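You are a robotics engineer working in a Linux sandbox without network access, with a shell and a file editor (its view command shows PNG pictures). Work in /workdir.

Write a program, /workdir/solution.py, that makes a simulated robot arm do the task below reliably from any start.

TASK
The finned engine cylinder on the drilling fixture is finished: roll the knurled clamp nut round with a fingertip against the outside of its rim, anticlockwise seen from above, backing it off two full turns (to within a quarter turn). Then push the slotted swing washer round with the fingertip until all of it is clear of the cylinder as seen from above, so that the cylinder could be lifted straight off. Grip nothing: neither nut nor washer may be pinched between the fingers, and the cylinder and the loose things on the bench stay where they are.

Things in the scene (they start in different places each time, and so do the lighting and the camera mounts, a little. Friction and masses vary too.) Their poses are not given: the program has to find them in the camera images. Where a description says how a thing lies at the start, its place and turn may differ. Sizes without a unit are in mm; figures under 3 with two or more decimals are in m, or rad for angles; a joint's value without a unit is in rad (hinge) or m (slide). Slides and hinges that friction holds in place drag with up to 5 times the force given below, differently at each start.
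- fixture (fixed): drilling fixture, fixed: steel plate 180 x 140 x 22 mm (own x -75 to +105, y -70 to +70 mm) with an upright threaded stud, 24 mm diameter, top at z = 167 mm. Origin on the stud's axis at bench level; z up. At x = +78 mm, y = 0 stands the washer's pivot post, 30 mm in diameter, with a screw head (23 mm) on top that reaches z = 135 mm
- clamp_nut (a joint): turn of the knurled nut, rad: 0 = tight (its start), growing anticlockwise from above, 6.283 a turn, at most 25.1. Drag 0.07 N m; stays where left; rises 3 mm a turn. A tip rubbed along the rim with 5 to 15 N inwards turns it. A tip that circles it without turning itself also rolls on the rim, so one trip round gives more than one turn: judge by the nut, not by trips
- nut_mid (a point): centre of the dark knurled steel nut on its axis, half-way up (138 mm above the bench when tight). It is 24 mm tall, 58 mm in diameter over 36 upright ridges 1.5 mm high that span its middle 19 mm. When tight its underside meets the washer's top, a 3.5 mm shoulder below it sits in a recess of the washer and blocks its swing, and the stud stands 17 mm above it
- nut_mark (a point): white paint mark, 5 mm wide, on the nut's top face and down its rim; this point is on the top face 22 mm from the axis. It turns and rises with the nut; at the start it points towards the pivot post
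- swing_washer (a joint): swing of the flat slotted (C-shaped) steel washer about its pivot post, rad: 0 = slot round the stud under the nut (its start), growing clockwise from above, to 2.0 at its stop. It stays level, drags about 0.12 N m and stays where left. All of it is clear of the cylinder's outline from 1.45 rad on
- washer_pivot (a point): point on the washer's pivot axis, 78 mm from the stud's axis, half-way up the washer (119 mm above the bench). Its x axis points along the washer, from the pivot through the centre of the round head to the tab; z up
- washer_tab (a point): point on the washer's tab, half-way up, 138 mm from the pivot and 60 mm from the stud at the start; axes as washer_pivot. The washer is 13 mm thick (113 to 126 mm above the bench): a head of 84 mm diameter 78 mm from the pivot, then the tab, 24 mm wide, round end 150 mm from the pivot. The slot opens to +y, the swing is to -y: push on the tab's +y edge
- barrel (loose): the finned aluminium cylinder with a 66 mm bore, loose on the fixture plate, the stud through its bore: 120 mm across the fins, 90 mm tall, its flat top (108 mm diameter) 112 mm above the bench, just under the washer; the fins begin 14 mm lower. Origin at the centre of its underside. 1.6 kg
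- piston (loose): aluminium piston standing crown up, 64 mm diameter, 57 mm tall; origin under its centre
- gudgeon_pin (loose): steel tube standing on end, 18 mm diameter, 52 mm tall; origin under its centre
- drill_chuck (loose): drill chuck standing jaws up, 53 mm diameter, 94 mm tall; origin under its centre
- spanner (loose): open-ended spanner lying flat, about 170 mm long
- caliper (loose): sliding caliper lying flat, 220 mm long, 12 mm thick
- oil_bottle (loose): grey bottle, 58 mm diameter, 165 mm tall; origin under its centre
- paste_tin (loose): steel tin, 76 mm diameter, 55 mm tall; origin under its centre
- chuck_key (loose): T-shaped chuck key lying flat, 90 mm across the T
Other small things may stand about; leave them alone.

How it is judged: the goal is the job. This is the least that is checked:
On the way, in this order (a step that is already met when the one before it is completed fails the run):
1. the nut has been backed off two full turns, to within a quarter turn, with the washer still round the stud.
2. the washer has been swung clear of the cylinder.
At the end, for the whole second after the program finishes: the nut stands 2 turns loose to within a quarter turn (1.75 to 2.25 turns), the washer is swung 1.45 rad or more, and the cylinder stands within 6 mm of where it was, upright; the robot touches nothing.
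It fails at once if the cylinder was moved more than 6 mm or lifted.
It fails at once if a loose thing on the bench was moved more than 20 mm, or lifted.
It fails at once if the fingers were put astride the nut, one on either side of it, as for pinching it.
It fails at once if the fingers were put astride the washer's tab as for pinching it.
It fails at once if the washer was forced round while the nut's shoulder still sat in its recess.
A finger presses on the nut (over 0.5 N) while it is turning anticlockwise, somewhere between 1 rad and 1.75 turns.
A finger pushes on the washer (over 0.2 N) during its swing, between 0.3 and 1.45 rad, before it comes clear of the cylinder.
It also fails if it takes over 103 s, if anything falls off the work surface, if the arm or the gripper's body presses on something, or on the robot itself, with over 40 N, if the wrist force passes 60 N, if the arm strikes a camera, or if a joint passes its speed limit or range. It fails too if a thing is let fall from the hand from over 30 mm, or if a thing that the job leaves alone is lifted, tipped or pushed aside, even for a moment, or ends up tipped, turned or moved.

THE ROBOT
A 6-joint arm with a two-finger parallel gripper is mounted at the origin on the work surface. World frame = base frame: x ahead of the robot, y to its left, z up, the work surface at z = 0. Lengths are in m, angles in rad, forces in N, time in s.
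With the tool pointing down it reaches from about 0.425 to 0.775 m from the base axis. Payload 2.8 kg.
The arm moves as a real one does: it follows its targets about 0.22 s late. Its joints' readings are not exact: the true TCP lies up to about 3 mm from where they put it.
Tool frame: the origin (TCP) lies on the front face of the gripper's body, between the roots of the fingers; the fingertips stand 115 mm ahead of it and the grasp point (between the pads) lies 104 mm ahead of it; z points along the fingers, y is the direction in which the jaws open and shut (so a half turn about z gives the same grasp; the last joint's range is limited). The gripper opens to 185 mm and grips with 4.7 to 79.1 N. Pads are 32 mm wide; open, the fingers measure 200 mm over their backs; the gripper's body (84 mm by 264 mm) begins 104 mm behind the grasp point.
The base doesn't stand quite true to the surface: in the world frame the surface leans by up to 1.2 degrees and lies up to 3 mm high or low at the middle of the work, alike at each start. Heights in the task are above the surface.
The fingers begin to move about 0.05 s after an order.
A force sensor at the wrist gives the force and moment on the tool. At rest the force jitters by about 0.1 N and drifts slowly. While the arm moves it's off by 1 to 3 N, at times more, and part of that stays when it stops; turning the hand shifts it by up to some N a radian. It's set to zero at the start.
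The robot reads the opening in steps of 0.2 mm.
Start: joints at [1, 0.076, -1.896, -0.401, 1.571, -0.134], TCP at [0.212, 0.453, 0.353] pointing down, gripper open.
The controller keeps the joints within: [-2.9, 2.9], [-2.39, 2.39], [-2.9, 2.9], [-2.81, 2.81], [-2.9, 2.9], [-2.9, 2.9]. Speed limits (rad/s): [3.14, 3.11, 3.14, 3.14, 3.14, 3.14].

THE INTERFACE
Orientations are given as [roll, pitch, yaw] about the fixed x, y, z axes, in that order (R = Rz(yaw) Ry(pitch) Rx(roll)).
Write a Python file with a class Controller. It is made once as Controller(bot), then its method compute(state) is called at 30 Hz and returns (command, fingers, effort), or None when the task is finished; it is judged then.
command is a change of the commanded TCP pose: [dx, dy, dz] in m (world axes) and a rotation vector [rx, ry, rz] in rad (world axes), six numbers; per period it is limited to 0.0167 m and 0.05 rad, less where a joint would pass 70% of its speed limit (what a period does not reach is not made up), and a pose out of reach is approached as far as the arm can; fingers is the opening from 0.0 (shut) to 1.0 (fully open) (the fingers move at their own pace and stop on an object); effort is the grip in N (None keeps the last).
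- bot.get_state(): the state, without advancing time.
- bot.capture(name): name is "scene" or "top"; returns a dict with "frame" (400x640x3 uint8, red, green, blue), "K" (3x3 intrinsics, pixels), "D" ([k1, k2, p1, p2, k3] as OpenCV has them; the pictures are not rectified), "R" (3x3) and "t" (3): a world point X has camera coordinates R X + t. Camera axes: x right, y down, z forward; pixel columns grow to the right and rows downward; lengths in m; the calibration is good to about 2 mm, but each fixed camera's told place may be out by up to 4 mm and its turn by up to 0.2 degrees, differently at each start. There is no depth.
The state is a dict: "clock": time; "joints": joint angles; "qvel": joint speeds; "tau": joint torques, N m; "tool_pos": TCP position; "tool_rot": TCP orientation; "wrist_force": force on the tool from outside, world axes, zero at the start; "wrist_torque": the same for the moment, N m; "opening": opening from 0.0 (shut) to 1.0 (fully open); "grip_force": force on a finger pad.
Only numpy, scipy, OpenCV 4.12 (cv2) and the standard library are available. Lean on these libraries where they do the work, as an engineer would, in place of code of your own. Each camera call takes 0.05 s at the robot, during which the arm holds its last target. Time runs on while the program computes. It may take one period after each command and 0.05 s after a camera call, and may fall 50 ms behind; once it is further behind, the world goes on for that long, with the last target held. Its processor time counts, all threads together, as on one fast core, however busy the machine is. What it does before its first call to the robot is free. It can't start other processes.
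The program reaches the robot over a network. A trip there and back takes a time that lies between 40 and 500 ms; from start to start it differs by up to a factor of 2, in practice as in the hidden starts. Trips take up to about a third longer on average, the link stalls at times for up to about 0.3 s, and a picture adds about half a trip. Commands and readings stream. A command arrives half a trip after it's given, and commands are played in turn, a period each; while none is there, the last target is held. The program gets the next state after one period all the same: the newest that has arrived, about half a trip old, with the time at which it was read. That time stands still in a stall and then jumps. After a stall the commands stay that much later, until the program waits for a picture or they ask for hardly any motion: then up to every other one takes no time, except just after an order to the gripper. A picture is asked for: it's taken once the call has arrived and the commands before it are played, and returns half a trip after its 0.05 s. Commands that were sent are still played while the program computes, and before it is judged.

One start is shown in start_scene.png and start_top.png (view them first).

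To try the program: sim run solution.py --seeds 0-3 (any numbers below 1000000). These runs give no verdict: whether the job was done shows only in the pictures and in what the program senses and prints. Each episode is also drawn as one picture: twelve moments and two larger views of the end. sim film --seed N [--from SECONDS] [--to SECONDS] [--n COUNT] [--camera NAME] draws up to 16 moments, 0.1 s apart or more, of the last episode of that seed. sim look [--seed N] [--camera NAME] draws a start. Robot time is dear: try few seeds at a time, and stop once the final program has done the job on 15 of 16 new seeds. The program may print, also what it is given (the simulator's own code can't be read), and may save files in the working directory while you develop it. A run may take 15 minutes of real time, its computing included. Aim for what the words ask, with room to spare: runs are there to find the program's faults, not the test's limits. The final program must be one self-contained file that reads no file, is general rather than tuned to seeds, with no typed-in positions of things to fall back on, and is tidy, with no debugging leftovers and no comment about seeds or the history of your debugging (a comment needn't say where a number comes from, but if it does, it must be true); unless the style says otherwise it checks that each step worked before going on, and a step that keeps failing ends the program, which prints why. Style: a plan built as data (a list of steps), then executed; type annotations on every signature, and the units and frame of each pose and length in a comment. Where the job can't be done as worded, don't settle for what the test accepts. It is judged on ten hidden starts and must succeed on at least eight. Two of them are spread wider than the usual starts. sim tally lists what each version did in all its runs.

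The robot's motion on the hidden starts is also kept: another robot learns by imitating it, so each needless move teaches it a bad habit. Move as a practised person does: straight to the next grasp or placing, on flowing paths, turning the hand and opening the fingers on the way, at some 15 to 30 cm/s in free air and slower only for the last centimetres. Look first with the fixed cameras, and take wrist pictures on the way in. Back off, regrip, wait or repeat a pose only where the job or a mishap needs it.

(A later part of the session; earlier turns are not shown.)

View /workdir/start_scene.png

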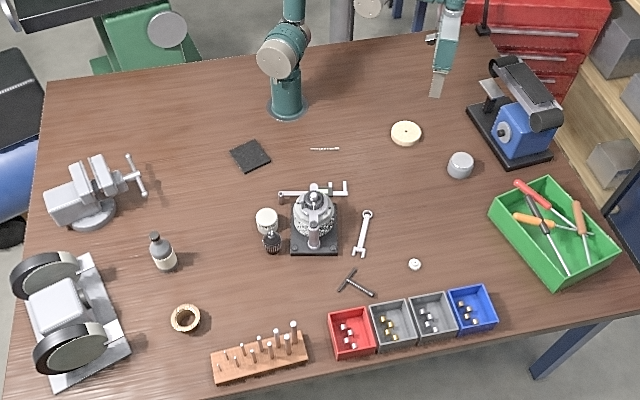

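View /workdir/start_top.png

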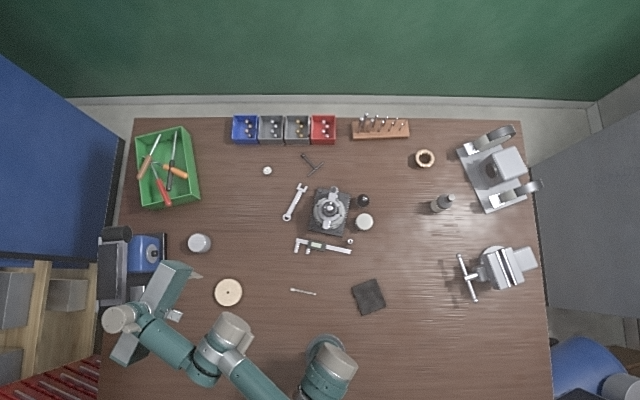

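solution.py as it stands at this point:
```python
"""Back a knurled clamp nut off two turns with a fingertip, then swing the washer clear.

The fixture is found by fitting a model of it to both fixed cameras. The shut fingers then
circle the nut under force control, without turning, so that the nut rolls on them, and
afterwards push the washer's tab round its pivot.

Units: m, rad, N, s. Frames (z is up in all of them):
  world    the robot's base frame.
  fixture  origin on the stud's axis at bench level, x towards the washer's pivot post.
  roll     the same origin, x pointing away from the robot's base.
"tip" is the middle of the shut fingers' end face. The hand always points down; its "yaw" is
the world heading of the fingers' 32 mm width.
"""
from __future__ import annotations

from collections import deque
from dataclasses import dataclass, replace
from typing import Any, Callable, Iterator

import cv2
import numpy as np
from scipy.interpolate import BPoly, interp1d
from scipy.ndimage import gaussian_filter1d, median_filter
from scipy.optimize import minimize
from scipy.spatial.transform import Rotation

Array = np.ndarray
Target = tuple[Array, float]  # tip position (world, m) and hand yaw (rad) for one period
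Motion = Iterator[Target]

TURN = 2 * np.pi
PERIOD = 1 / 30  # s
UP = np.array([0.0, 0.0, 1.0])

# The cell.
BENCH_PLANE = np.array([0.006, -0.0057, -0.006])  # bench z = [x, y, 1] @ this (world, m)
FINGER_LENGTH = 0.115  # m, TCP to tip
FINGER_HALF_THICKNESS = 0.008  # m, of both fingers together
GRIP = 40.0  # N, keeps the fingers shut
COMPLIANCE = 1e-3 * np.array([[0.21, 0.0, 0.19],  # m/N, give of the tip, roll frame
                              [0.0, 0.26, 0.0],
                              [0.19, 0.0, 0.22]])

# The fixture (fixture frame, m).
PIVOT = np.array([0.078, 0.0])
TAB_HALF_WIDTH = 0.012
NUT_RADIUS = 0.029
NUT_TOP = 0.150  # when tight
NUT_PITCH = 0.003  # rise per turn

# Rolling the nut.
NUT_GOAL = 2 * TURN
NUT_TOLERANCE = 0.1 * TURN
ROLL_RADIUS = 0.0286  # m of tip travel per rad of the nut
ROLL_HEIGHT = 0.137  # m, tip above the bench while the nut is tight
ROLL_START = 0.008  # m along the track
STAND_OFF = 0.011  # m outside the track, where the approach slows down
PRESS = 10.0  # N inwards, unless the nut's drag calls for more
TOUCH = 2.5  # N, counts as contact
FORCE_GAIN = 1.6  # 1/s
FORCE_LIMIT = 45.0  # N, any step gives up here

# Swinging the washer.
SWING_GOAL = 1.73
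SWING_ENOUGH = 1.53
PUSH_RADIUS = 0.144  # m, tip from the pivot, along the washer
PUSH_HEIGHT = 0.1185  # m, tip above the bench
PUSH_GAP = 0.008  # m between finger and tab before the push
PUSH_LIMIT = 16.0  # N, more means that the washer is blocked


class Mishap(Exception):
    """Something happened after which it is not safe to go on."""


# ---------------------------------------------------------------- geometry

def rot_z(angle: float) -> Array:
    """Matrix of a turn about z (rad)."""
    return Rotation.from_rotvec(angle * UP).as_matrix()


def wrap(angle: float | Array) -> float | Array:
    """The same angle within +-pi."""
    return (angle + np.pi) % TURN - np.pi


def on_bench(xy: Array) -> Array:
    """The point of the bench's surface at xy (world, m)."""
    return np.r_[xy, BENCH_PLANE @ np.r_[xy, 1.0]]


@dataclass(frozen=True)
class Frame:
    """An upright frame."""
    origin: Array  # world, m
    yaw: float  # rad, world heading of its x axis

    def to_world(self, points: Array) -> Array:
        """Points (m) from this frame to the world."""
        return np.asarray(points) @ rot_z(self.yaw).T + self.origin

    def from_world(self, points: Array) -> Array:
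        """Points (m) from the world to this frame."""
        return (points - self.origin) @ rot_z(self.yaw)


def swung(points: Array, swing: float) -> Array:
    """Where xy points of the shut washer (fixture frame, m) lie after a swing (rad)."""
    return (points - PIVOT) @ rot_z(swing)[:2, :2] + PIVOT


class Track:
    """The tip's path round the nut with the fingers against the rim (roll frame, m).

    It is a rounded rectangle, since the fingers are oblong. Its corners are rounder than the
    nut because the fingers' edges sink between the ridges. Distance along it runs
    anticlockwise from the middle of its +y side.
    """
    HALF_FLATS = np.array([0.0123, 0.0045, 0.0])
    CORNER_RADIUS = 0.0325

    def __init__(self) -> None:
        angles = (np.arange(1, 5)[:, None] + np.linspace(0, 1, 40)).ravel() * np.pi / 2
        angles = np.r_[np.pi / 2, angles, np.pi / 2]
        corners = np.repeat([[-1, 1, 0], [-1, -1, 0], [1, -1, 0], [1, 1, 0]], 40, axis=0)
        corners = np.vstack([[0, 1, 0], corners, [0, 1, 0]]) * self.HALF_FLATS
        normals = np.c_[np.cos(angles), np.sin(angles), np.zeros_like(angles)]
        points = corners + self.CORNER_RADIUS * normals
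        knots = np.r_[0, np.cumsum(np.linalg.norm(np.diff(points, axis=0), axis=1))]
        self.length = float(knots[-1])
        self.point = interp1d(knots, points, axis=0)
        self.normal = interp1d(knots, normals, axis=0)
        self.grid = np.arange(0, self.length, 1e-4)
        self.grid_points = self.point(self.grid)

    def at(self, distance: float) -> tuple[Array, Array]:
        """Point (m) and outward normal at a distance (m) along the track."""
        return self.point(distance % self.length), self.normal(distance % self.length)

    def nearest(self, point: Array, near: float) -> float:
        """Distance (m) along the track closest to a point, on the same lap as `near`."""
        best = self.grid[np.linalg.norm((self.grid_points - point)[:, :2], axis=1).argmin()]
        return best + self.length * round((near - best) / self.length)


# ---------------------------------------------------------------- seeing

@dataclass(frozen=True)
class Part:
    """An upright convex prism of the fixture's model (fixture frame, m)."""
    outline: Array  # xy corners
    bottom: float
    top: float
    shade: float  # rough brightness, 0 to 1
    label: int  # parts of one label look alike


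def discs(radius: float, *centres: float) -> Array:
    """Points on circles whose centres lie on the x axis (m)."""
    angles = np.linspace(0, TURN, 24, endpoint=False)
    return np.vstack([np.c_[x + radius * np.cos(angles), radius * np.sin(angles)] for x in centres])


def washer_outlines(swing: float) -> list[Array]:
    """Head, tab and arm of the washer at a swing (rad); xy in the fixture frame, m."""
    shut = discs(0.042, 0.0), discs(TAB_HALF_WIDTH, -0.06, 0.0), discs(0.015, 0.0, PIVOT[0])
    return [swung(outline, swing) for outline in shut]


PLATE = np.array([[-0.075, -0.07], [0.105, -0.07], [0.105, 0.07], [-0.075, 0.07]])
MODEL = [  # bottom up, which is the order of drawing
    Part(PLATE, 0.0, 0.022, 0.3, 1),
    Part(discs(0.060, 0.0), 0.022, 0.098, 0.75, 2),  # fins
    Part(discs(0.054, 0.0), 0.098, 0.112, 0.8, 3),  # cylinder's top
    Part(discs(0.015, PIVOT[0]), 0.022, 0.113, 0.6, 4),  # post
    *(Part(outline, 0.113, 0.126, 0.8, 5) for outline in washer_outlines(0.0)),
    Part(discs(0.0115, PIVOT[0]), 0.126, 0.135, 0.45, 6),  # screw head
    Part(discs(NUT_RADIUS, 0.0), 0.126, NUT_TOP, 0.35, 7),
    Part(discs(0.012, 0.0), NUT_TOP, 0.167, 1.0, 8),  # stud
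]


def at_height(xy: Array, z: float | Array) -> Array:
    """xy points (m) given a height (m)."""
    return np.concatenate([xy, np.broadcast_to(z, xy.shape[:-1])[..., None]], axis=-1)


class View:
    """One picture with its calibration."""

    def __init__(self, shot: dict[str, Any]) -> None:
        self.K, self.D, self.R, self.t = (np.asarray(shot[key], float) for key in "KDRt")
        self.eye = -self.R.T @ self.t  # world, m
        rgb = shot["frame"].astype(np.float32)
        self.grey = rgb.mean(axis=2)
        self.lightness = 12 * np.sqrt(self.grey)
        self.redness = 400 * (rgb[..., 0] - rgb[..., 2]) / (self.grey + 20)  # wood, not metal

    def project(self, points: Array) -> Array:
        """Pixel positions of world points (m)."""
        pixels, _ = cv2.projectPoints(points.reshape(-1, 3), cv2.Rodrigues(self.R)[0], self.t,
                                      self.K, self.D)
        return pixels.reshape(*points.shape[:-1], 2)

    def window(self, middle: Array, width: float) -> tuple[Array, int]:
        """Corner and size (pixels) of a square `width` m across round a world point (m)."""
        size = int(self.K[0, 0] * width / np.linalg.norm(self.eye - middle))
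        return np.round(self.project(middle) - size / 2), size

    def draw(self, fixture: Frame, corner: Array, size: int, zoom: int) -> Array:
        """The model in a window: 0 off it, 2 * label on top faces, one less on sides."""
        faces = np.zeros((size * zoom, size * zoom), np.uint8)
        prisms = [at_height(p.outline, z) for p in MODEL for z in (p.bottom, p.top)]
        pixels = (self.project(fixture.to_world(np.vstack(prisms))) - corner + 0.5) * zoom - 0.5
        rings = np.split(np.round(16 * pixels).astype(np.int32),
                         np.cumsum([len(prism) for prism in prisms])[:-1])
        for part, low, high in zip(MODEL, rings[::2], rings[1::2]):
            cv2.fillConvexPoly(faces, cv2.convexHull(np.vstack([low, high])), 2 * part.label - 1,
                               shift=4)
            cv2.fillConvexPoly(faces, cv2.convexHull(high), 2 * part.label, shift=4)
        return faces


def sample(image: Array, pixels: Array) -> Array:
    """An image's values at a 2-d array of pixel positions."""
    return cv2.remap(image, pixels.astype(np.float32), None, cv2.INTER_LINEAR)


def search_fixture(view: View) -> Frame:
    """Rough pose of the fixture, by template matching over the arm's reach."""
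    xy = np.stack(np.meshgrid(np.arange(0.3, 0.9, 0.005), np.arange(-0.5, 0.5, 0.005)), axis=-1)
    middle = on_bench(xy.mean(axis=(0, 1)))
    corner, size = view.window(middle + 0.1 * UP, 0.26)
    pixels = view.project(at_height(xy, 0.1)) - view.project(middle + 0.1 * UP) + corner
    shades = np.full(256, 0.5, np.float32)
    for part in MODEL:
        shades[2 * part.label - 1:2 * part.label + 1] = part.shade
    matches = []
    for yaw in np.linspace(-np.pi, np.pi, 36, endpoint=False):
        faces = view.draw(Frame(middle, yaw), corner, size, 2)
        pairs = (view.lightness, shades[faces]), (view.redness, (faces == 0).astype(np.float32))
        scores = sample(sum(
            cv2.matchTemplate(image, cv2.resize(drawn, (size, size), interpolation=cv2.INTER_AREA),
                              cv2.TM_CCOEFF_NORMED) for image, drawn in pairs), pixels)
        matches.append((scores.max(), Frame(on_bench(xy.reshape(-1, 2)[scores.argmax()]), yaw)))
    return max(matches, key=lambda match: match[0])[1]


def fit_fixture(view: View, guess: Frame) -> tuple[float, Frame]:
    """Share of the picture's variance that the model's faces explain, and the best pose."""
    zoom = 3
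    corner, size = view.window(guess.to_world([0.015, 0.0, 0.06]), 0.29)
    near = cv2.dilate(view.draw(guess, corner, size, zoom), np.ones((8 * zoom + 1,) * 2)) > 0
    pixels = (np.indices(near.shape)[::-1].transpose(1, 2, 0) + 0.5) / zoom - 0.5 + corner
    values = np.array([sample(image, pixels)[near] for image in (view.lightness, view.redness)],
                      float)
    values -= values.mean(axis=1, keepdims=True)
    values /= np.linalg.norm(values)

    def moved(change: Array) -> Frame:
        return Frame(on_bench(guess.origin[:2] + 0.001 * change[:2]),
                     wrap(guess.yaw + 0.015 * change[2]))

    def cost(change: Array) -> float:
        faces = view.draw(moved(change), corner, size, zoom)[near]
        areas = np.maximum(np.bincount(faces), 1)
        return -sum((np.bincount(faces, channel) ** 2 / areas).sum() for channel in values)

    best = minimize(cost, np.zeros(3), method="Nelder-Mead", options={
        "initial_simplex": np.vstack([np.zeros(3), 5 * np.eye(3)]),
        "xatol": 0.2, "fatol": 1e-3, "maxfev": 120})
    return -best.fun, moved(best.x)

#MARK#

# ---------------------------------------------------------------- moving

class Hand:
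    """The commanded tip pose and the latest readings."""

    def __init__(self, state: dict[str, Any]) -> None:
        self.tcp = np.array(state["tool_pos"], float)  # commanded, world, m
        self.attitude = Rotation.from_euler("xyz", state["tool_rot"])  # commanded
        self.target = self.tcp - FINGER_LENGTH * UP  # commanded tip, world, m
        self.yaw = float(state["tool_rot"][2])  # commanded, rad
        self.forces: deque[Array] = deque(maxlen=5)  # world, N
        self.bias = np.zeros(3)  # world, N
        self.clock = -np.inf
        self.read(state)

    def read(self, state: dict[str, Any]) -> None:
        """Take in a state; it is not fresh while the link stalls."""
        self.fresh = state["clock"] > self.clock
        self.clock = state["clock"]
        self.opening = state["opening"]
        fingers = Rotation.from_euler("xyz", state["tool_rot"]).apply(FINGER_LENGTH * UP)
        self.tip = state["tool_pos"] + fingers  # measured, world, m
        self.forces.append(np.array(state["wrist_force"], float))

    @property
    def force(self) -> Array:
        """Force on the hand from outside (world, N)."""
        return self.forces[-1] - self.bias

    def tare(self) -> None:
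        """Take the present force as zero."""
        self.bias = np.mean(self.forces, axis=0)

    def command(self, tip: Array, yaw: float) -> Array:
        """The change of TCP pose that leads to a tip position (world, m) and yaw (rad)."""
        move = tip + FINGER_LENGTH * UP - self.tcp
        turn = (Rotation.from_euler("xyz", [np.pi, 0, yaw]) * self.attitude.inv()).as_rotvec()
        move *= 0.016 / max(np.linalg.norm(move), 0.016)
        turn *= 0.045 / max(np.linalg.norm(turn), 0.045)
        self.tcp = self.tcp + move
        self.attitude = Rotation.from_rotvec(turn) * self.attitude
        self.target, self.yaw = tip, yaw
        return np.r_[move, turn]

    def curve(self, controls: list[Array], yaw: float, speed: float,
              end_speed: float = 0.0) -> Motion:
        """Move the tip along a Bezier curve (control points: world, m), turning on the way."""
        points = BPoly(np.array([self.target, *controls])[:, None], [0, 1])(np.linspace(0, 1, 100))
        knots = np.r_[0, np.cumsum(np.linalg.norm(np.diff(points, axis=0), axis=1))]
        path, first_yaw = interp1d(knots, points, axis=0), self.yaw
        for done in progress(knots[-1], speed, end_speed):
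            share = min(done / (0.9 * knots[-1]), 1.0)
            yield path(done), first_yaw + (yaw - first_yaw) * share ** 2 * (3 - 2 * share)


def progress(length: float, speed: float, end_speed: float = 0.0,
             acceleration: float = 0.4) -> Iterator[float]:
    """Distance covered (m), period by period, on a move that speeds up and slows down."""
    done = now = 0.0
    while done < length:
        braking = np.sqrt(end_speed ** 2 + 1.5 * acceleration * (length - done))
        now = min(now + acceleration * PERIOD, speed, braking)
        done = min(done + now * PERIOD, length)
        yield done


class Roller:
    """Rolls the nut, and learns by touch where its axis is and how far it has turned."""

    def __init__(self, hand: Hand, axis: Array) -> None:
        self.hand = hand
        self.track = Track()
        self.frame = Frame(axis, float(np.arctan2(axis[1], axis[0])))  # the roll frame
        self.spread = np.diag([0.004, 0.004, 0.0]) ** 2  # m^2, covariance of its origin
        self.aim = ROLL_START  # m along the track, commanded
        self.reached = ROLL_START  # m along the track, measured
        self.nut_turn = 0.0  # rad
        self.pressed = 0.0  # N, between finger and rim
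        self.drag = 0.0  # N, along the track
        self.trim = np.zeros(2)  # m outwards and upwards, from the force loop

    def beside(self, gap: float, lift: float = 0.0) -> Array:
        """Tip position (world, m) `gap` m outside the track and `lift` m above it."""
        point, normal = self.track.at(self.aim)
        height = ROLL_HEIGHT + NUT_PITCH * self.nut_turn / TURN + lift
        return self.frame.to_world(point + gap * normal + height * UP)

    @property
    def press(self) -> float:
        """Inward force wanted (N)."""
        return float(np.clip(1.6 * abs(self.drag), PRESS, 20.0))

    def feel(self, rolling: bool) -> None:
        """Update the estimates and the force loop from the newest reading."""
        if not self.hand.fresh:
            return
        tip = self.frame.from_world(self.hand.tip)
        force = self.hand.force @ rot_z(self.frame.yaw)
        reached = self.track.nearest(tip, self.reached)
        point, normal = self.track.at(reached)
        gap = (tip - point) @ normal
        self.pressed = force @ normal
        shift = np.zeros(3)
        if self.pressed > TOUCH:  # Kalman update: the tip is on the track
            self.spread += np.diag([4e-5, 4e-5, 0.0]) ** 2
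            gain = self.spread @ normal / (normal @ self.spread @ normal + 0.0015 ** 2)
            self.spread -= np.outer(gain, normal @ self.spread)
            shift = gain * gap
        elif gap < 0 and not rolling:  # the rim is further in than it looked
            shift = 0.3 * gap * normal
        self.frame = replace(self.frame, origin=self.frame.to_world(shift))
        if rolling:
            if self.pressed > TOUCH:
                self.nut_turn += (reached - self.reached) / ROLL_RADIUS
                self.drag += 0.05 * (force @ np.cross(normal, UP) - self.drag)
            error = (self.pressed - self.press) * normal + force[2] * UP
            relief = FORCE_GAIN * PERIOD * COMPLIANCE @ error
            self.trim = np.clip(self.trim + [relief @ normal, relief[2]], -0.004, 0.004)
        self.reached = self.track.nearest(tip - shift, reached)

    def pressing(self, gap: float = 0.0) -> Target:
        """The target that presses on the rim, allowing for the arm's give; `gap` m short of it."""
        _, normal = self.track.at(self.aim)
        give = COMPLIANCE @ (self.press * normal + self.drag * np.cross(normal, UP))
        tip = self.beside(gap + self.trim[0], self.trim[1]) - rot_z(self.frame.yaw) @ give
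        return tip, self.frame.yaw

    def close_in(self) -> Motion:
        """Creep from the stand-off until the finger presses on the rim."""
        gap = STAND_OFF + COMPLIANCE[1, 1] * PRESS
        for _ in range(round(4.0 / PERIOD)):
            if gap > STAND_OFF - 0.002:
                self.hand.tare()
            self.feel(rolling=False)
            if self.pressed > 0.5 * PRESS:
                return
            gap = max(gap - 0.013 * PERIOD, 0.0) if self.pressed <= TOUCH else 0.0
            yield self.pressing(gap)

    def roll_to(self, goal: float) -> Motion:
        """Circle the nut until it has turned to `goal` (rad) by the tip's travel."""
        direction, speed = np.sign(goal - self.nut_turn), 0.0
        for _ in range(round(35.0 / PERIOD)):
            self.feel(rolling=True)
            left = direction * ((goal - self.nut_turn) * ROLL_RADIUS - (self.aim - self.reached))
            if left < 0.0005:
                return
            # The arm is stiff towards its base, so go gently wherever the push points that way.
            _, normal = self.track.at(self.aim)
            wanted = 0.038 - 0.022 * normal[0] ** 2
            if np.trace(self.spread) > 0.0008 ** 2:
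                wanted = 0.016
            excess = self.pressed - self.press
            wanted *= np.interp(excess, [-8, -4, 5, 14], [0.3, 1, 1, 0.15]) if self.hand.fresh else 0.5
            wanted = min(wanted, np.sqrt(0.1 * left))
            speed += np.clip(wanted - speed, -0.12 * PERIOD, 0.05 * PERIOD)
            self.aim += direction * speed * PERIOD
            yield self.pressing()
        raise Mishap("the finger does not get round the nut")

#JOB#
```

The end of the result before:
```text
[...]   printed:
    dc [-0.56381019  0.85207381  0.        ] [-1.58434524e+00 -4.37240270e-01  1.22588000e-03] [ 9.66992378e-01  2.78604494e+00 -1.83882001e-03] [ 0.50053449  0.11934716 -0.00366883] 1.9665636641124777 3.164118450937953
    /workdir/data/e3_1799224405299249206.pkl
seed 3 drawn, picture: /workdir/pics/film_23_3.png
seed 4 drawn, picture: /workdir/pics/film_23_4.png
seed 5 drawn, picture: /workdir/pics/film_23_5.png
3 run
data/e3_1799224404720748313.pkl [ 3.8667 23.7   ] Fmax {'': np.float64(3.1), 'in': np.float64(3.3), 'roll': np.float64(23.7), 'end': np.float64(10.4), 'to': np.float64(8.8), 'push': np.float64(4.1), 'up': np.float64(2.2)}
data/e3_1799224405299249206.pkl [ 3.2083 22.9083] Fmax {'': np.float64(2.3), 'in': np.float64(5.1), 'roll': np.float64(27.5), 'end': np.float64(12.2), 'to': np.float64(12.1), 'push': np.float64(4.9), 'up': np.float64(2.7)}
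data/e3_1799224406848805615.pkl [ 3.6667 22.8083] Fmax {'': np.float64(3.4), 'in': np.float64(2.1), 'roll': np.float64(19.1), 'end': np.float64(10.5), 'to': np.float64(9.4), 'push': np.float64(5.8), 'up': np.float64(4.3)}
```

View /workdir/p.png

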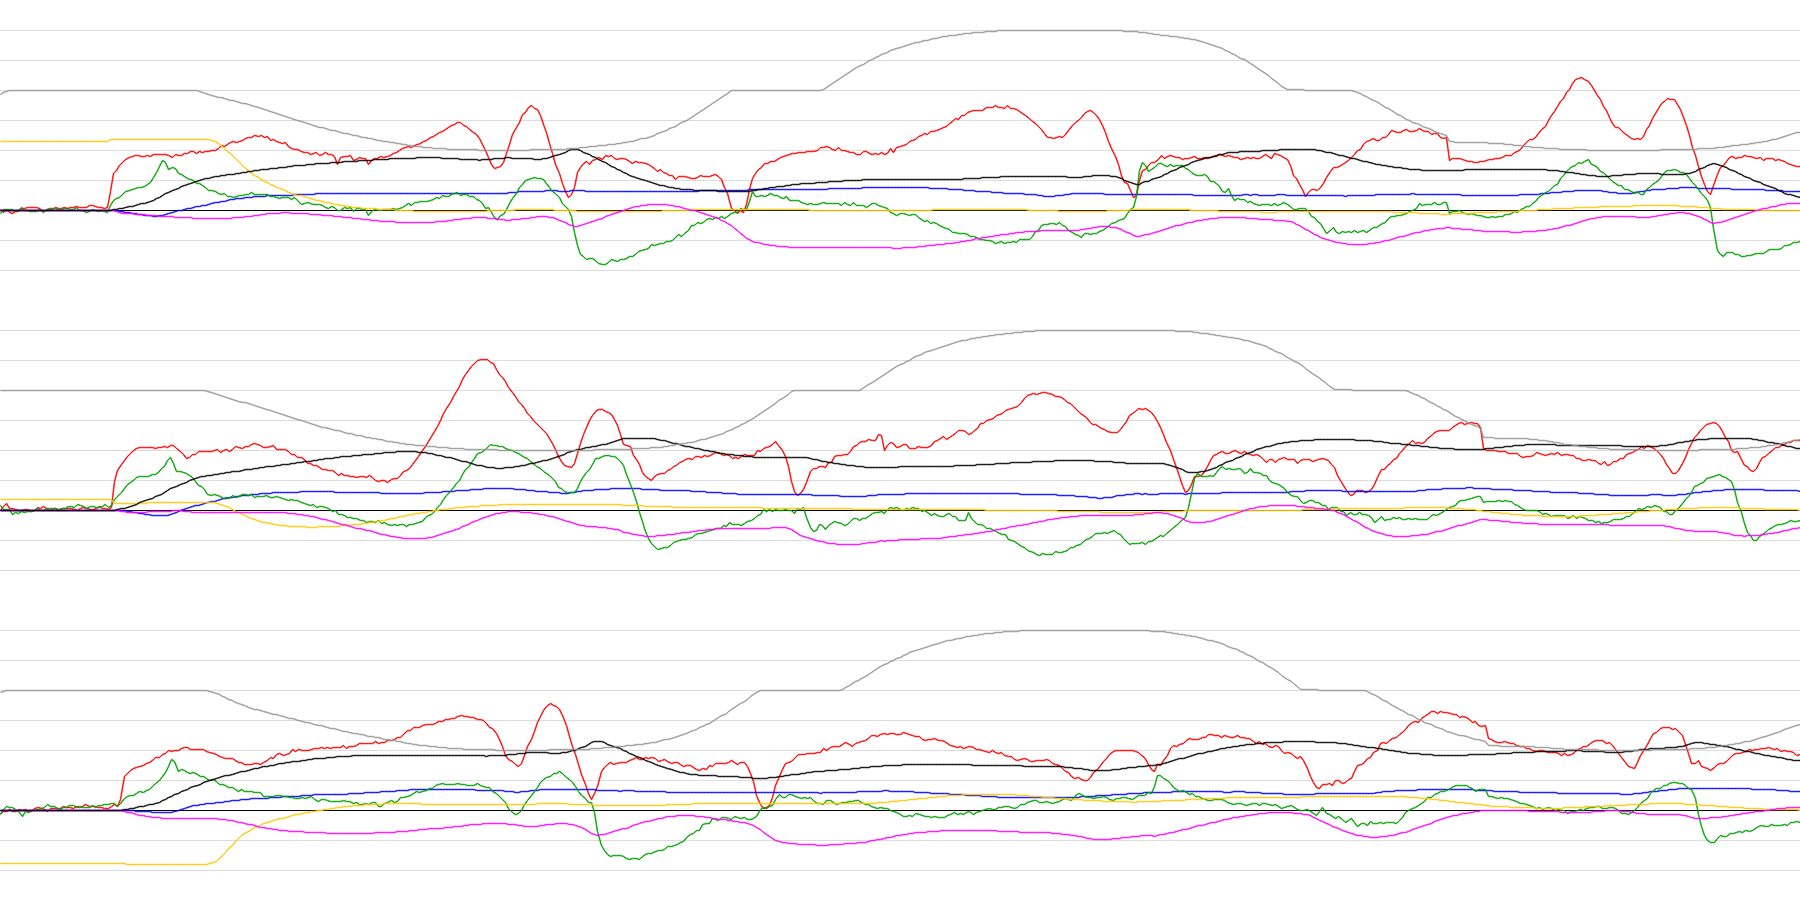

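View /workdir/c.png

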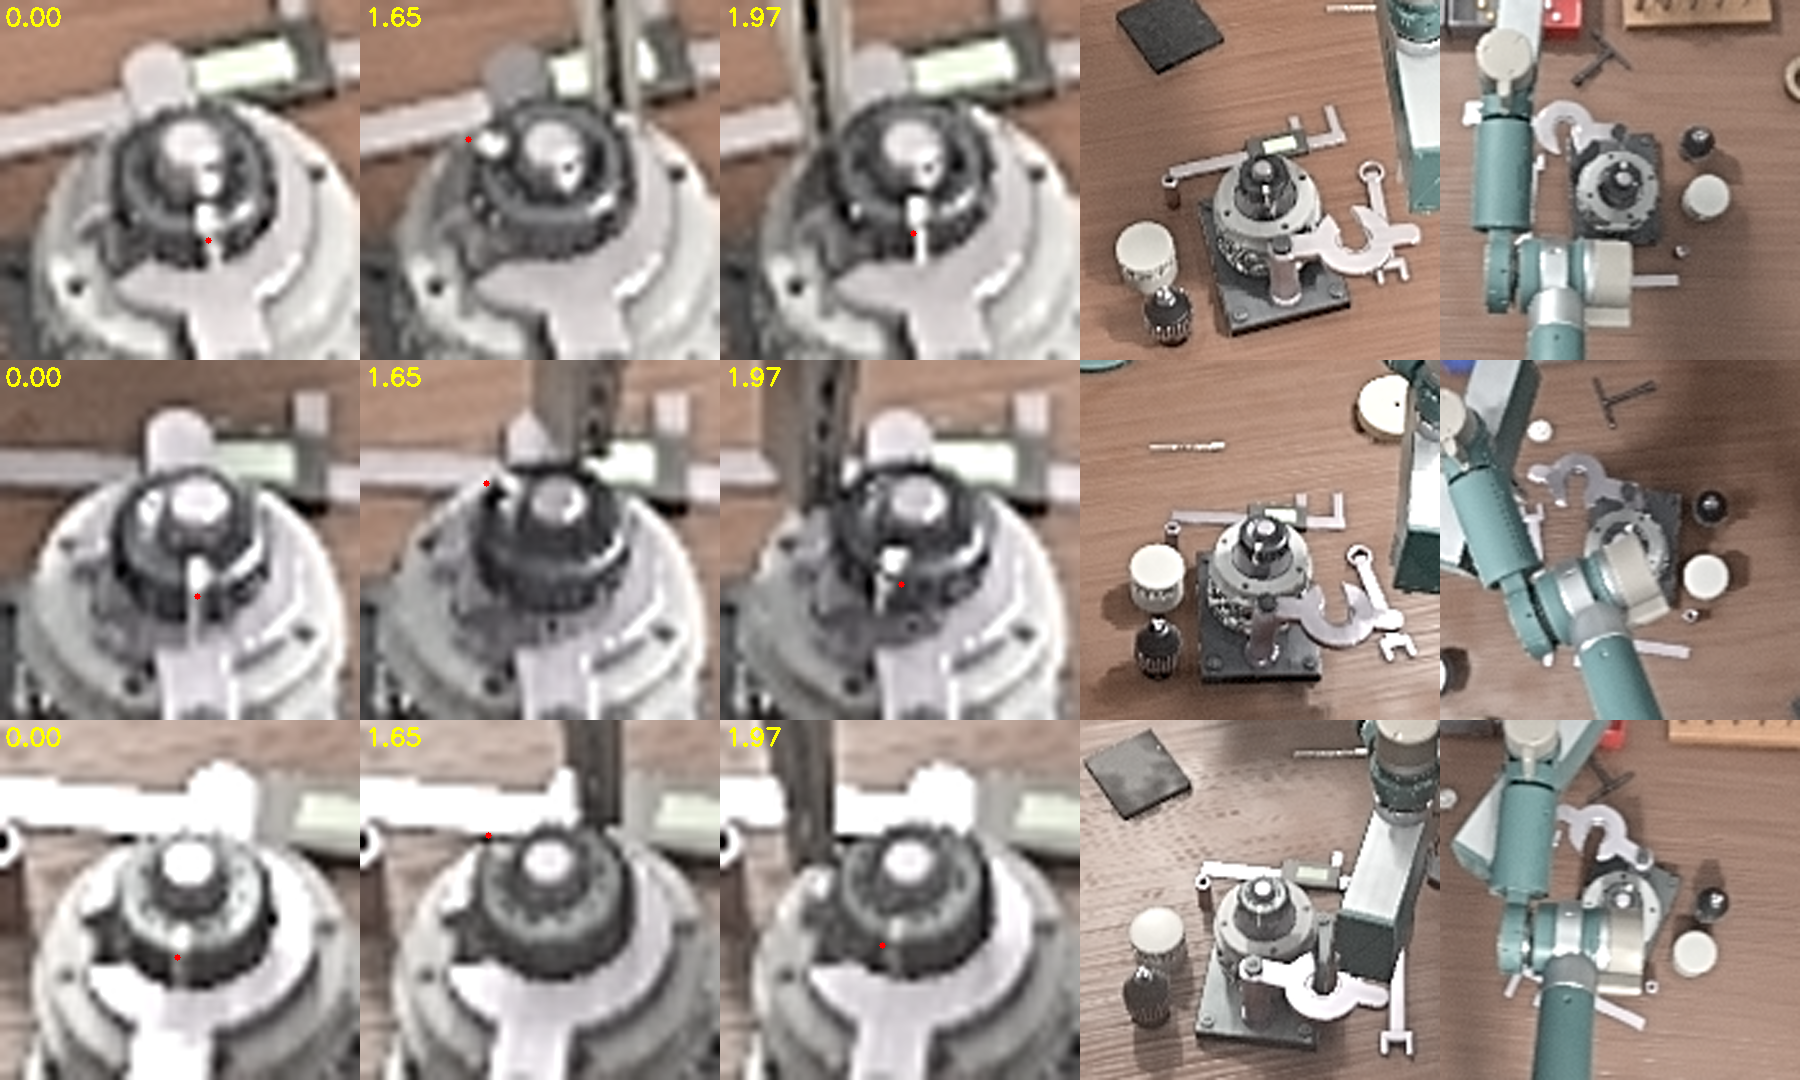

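```bash
cd /workdir; cat > mark.txt <<'E'

def locate_fixture(top: View, scene: View) -> tuple[float, Frame, Frame]:
    """The poorer fit's quality, and the fixture's pose as each camera has it."""
    rough = search_fixture(top)
    reversed_ = Frame(rough.to_world([0.03, 0.0, 0.0]), rough.yaw + np.pi)  # same plate outline
    fits = []
    for guess in (rough, reversed_):
        top_quality, in_top = fit_fixture(top, guess)
        fits.append((top_quality, in_top, *fit_fixture(scene, in_top)))
    top_quality, in_top, scene_quality, in_scene = max(fits, key=lambda fit: fit[0] + fit[2])
    return min(top_quality, scene_quality), in_top, in_scene


def read_mark(view: View, fixture: Frame, expected: float) -> float | None:
    """The nut's turn (rad) nearest to `expected` that its mark shows; None if glare hides it.

    The mark is the one bright line that runs over the top face and on down the rim, so this
    looks at the side of the nut that faces the camera.
    """
    eye = fixture.from_world(view.eye)
    angles = np.arctan2(eye[1], eye[0]) + np.radians(np.arange(-110, 111, 2))
    radii = np.array([0.019, 0.022, 0.025, NUT_RADIUS, NUT_RADIUS, NUT_RADIUS])[:, None, None]
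    depths = np.array([0.0, 0.0, 0.0, 0.008, 0.012, 0.016])[:, None]
    heights = NUT_TOP + NUT_PITCH * expected / TURN - depths
    points = at_height(radii * np.c_[np.cos(angles), np.sin(angles)], heights)
    rings = gaussian_filter1d(sample(view.lightness, view.project(fixture.to_world(points))), 1.5)
    ridges = np.maximum(rings - median_filter(rings, (1, 25), mode="nearest"), 0)
    face, rim = (maximum_filter1d(half.mean(axis=0), 5) for half in np.split(ridges, 2))
    line = gaussian_filter1d(np.sqrt(face * rim), 1.5)
    best = line.argmax()
    rival = line[abs(angles - angles[best]) > 0.4].max()
    DBG.append((line[best], rival, np.degrees(wrap(angles[best] - expected))))
    if line[best] < max(8.0, 1.6 * rival):
        return None
    return expected + wrap(angles[best] - expected)


def read_swing(view: View, fixture: Frame) -> float:
    """The swing (rad) at which the washer's leading edge stands out most in the picture."""
    x = np.arange(-0.06, 0.06, 0.002)
    half_width = np.maximum(np.sqrt(np.maximum(0.042 ** 2 - x ** 2, 0)),
                            np.where(x < 0, TAB_HALF_WIDTH, 0.015))
    swings = np.arange(0.0, 2.05, 0.02)

    def band(inset: float, z: float) -> Array:
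        edge = np.c_[x, half_width - inset]  # the fixture's +y is the washer's leading side
        pixels = view.project(fixture.to_world(at_height(
            np.array([swung(edge, swing) for swing in swings]), z)))
        return sample(view.lightness, pixels) - sample(view.redness, pixels)

    contrast = np.clip(band(0.004, 0.126) - band(-0.004, 0.113), -60, 60).mean(axis=1)
    DBG.append(contrast)
    return float(swings[gaussian_filter1d(contrast, 2).argmax()])
E
python3 - <<'E'
s=open('head.py').read().replace('#MARK#\n',open('mark.txt').read()+'\n').replace('gaussian_filter1d, median_filter','gaussian_filter1d, maximum_filter1d, median_filter')
open('t.py','w').write(s+'\nDBG=[]\n')
E
cat > a7.py <<'E'
import pickle,glob,time
from t import *
np.set_printoptions(precision=0,suppress=True,linewidth=250)
for f in sorted(glob.glob('data/g*'))+sorted(glob.glob('data/e[23]*')):
    d=pickle.load(open(f,'rb'));fi=d.get('first',d);t=time.process_time()
    q,a,b=locate_fixture(View(fi['top']),View(fi['scene']))
    r=read_mark(View(fi['scene']),b,0);print(f[5:8],'%.2fs q%.2f'%(time.process_time()-t,q),a.origin*1e3,(b.origin-a.origin)*1e3,'%.2f %.3f'%(a.yaw,b.yaw-a.yaw),r is not None,np.array(DBG[-1]),read_swing(View(fi['scene']),b))
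    for p in d.get('pics',[]):
        if p['name']!='scene':continue
        if p['tag']=='up': s=read_swing(View(p),b);print('     swing',s,DBG[-1][::4])
        if p['tag'] in('end','up'): r=read_mark(View(p),b,NUT_GOAL);print('     ',p['tag'],r and round(r/TURN,2),np.array(DBG[-1]))
    if 'log' in d and 'e3' in f:
        L=d['log'];print('    closed',[l['clock'] for l in L if l['opening']<.02][0],[l['clock'] for l in L if l['tag']=='in'][0],np.array([(l['tip'][2]-l['c'][2]-l['turn']/TURN*.003)*1e3 for l in L if l['tag']=='roll'][::25]),np.array([(l['tip'][2]-l['c'][2])*1e3 for l in L if l['tag']=='push'][::10]))
E
python3 a7.py
```

```text
g17 1.01s q0.80 [500. -95.  -2.] [-16.   2.  -0.] -0.39 0.001 True [41.  3. -1.] 0.7000000000000001
g17 1.10s q0.62 [464. 166.  -4.] [ 3. -6.  0.] 0.36 -0.007 True [24.  9.  2.] 1.68
g17 1.08s q0.77 [ 559. -104.   -2.] [-7.  7. -0.] -0.33 0.001 True [44.  5. -0.] 0.68
g17 1.07s q0.67 [502. 120.  -4.] [-3. -3.  0.] -0.18 0.003 True [42.  7.  0.] 0.26
g17 1.05s q0.74 [575. -96.  -2.] [-2.  1. -0.] 0.08 -0.021 True [42.  7.  2.] 0.26
g17 1.08s q0.66 [545. -49.  -2.] [-10.  -3.  -0.] -0.33 0.002 True [22.  9.  1.] 0.0
g17 1.06s q0.64 [614.  24.  -2.] [2. 1. 0.] -0.10 0.004 True [14.  8.  2.] 0.0
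g17 1.04s q0.77 [620. 101.  -3.] [-8.  4. -0.] -0.22 -0.005 True [35.  6.  1.] 0.28
g17 0.99s q0.78 [ 514. -140.   -2.] [-8.  3. -0.] 0.23 -0.013 True [35.  5.  1.] 0.26
g17 1.02s q0.74 [572.  38.  -3.] [4. 1. 0.] 0.23 -0.003 True [30.  6.  4.] 0.3
g17 1.01s q0.70 [472. -92.  -3.] [ 2.  6. -0.] -0.29 -0.005 True [32.  5. -1.] 0.58
g17 0.95s q0.68 [487.  77.  -4.] [-1. -1. -0.] -0.37 -0.002 True [30.  6.  0.] 0.52
g17 1.06s q0.68 [574. 179.  -4.] [ 4. -2.  0.] -0.27 0.009 True [39.  5.  3.] 0.4
g17 1.04s q0.75 [553. -28.  -3.] [-7. -2. -0.] -0.19 -0.009 True [34.  5.  1.] 0.36
g17 1.12s q0.74 [624.  -8.  -2.] [-3.  1. -0.] 0.29 -0.011 True [42.  5.  3.] 0.3
g17 0.97s q0.75 [554.  12.  -3.] [ 0.  2. -0.] -0.37 -0.000 True [31.  3.  0.] 0.46
e2_ 1.00s q0.73 [574. -96.  -2.] [-1.  0. -0.] 0.07 -0.016 True [41.  7.  4.] 0.26
      end 1.95 [ 43.   7. -18.]
     swing 1.68 [-16.   1.  28.  29.  24.  17.   6.  -6. -14. -17. -18. -14.  -6.  -9.  -3.  -7. -10.  -7. -10.  -1.  35.  57.  36. -15.  -9.   0.]
      up 1.96 [ 46.   7. -16.]
e2_ 0.99s q0.77 [ 559. -104.   -2.] [-8.  7. -0.] -0.33 -0.001 True [44.  4. -0.] 0.68
      end 1.99 [47. 14. -2.]
     swing 1.68 [-16.  -5.  13.  13.   2. -10. -14.  -6.  -9.  -5.   1.  10.  16.  17.  11.  -4.  -8.  -2.  11.   3.  45.  59.  31. -19.  -3.  14.]
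      up 1.99 [46. 11. -2.]
e2_ 0.93s q0.63 [463. 166.  -4.] [ 3. -6.  0.] 0.36 -0.002 True [24. 10.  1.] 1.68
      end 1.94 [ 21.   6. -23.]
     swing 1.68 [ -2.  -1.   1.   0.   6.   7.  -2. -12. -11. -10.  -6.  -8.  -8.  -8.  -6.  -4.  -6.  -3.   2.   6.  35.  51.  41. -34. -23. -12.]
      up 1.94 [ 12.   5. -23.]
e3_ 0.93s q0.73 [574. -96.  -2.] [-1.  0. -0.] 0.07 -0.016 True [41.  7.  4.] 0.26
      end 1.98 [48.  9. -6.]
     swing 1.6600000000000001 [-19.  -0.  26.  28.  23.  15.   4.  -7. -12. -17. -17. -13.  -6.  -9.  -6. -10. -10.  -6.  -9.   9.  48.  54.   9.  -8.  -6.  -0.]
      up 1.99 [40.  4. -4.]
    closed 2.1 3.8667 [138. 137. 137. 137. 137. 138. 138. 140. 140. 140. 140. 140. 140. 140. 139. 139. 139. 139. 139. 139. 139. 140.] [142. 124. 119. 117. 117. 118. 118. 118. 118. 118.]
e3_ 0.96s q0.66 [502. 120.  -4.] [-3. -3.  0.] -0.18 0.003 True [41.  7. -2.] 0.24
      end 1.93 [ 40.   8. -26.]
     swing 1.6400000000000001 [  3.  10.  13.  27.  17.  13.   2.  -7. -15. -15. -29. -10. -11.   4.  -1.  -8. -14. -12.  -5.  18.  46.  42.  -8. -26.  -7.  -8.]
      up 1.93 [ 49.   6. -24.]
    closed 2.275 3.2083 [138. 138. 138. 138. 138. 138. 138. 139. 139. 139. 140. 140. 140. 140. 139. 139. 139. 140. 140. 141. 141. 141.] [141. 125. 119. 118. 118. 118. 118. 118. 118. 118.]
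e3_ 0.90s q0.66 [545. -49.  -2.] [-10.  -2.  -0.] -0.33 -0.003 True [21.  9.  1.] 0.0
      end 1.99 [21.  3. -3.]
     swing 1.68 [ -1.  -0.  21.  16.   7.  -8.  -4.  -6. -19.  -5.   7.   8.  -2.  -5.  -3. -13. -17.  -3.  -3.   0.  48.  60.  49.  -7.  -5.   2.]
      up 2.0 [20.  6. -1.]
    closed 2.1 3.6667 [138. 137. 138. 138. 138. 138. 138. 140. 140. 141. 141. 141. 140. 140. 140. 140. 140. 140. 140. 140. 141.] [138. 123. 119. 118. 118. 117. 117. 118. 117. 117.]
```

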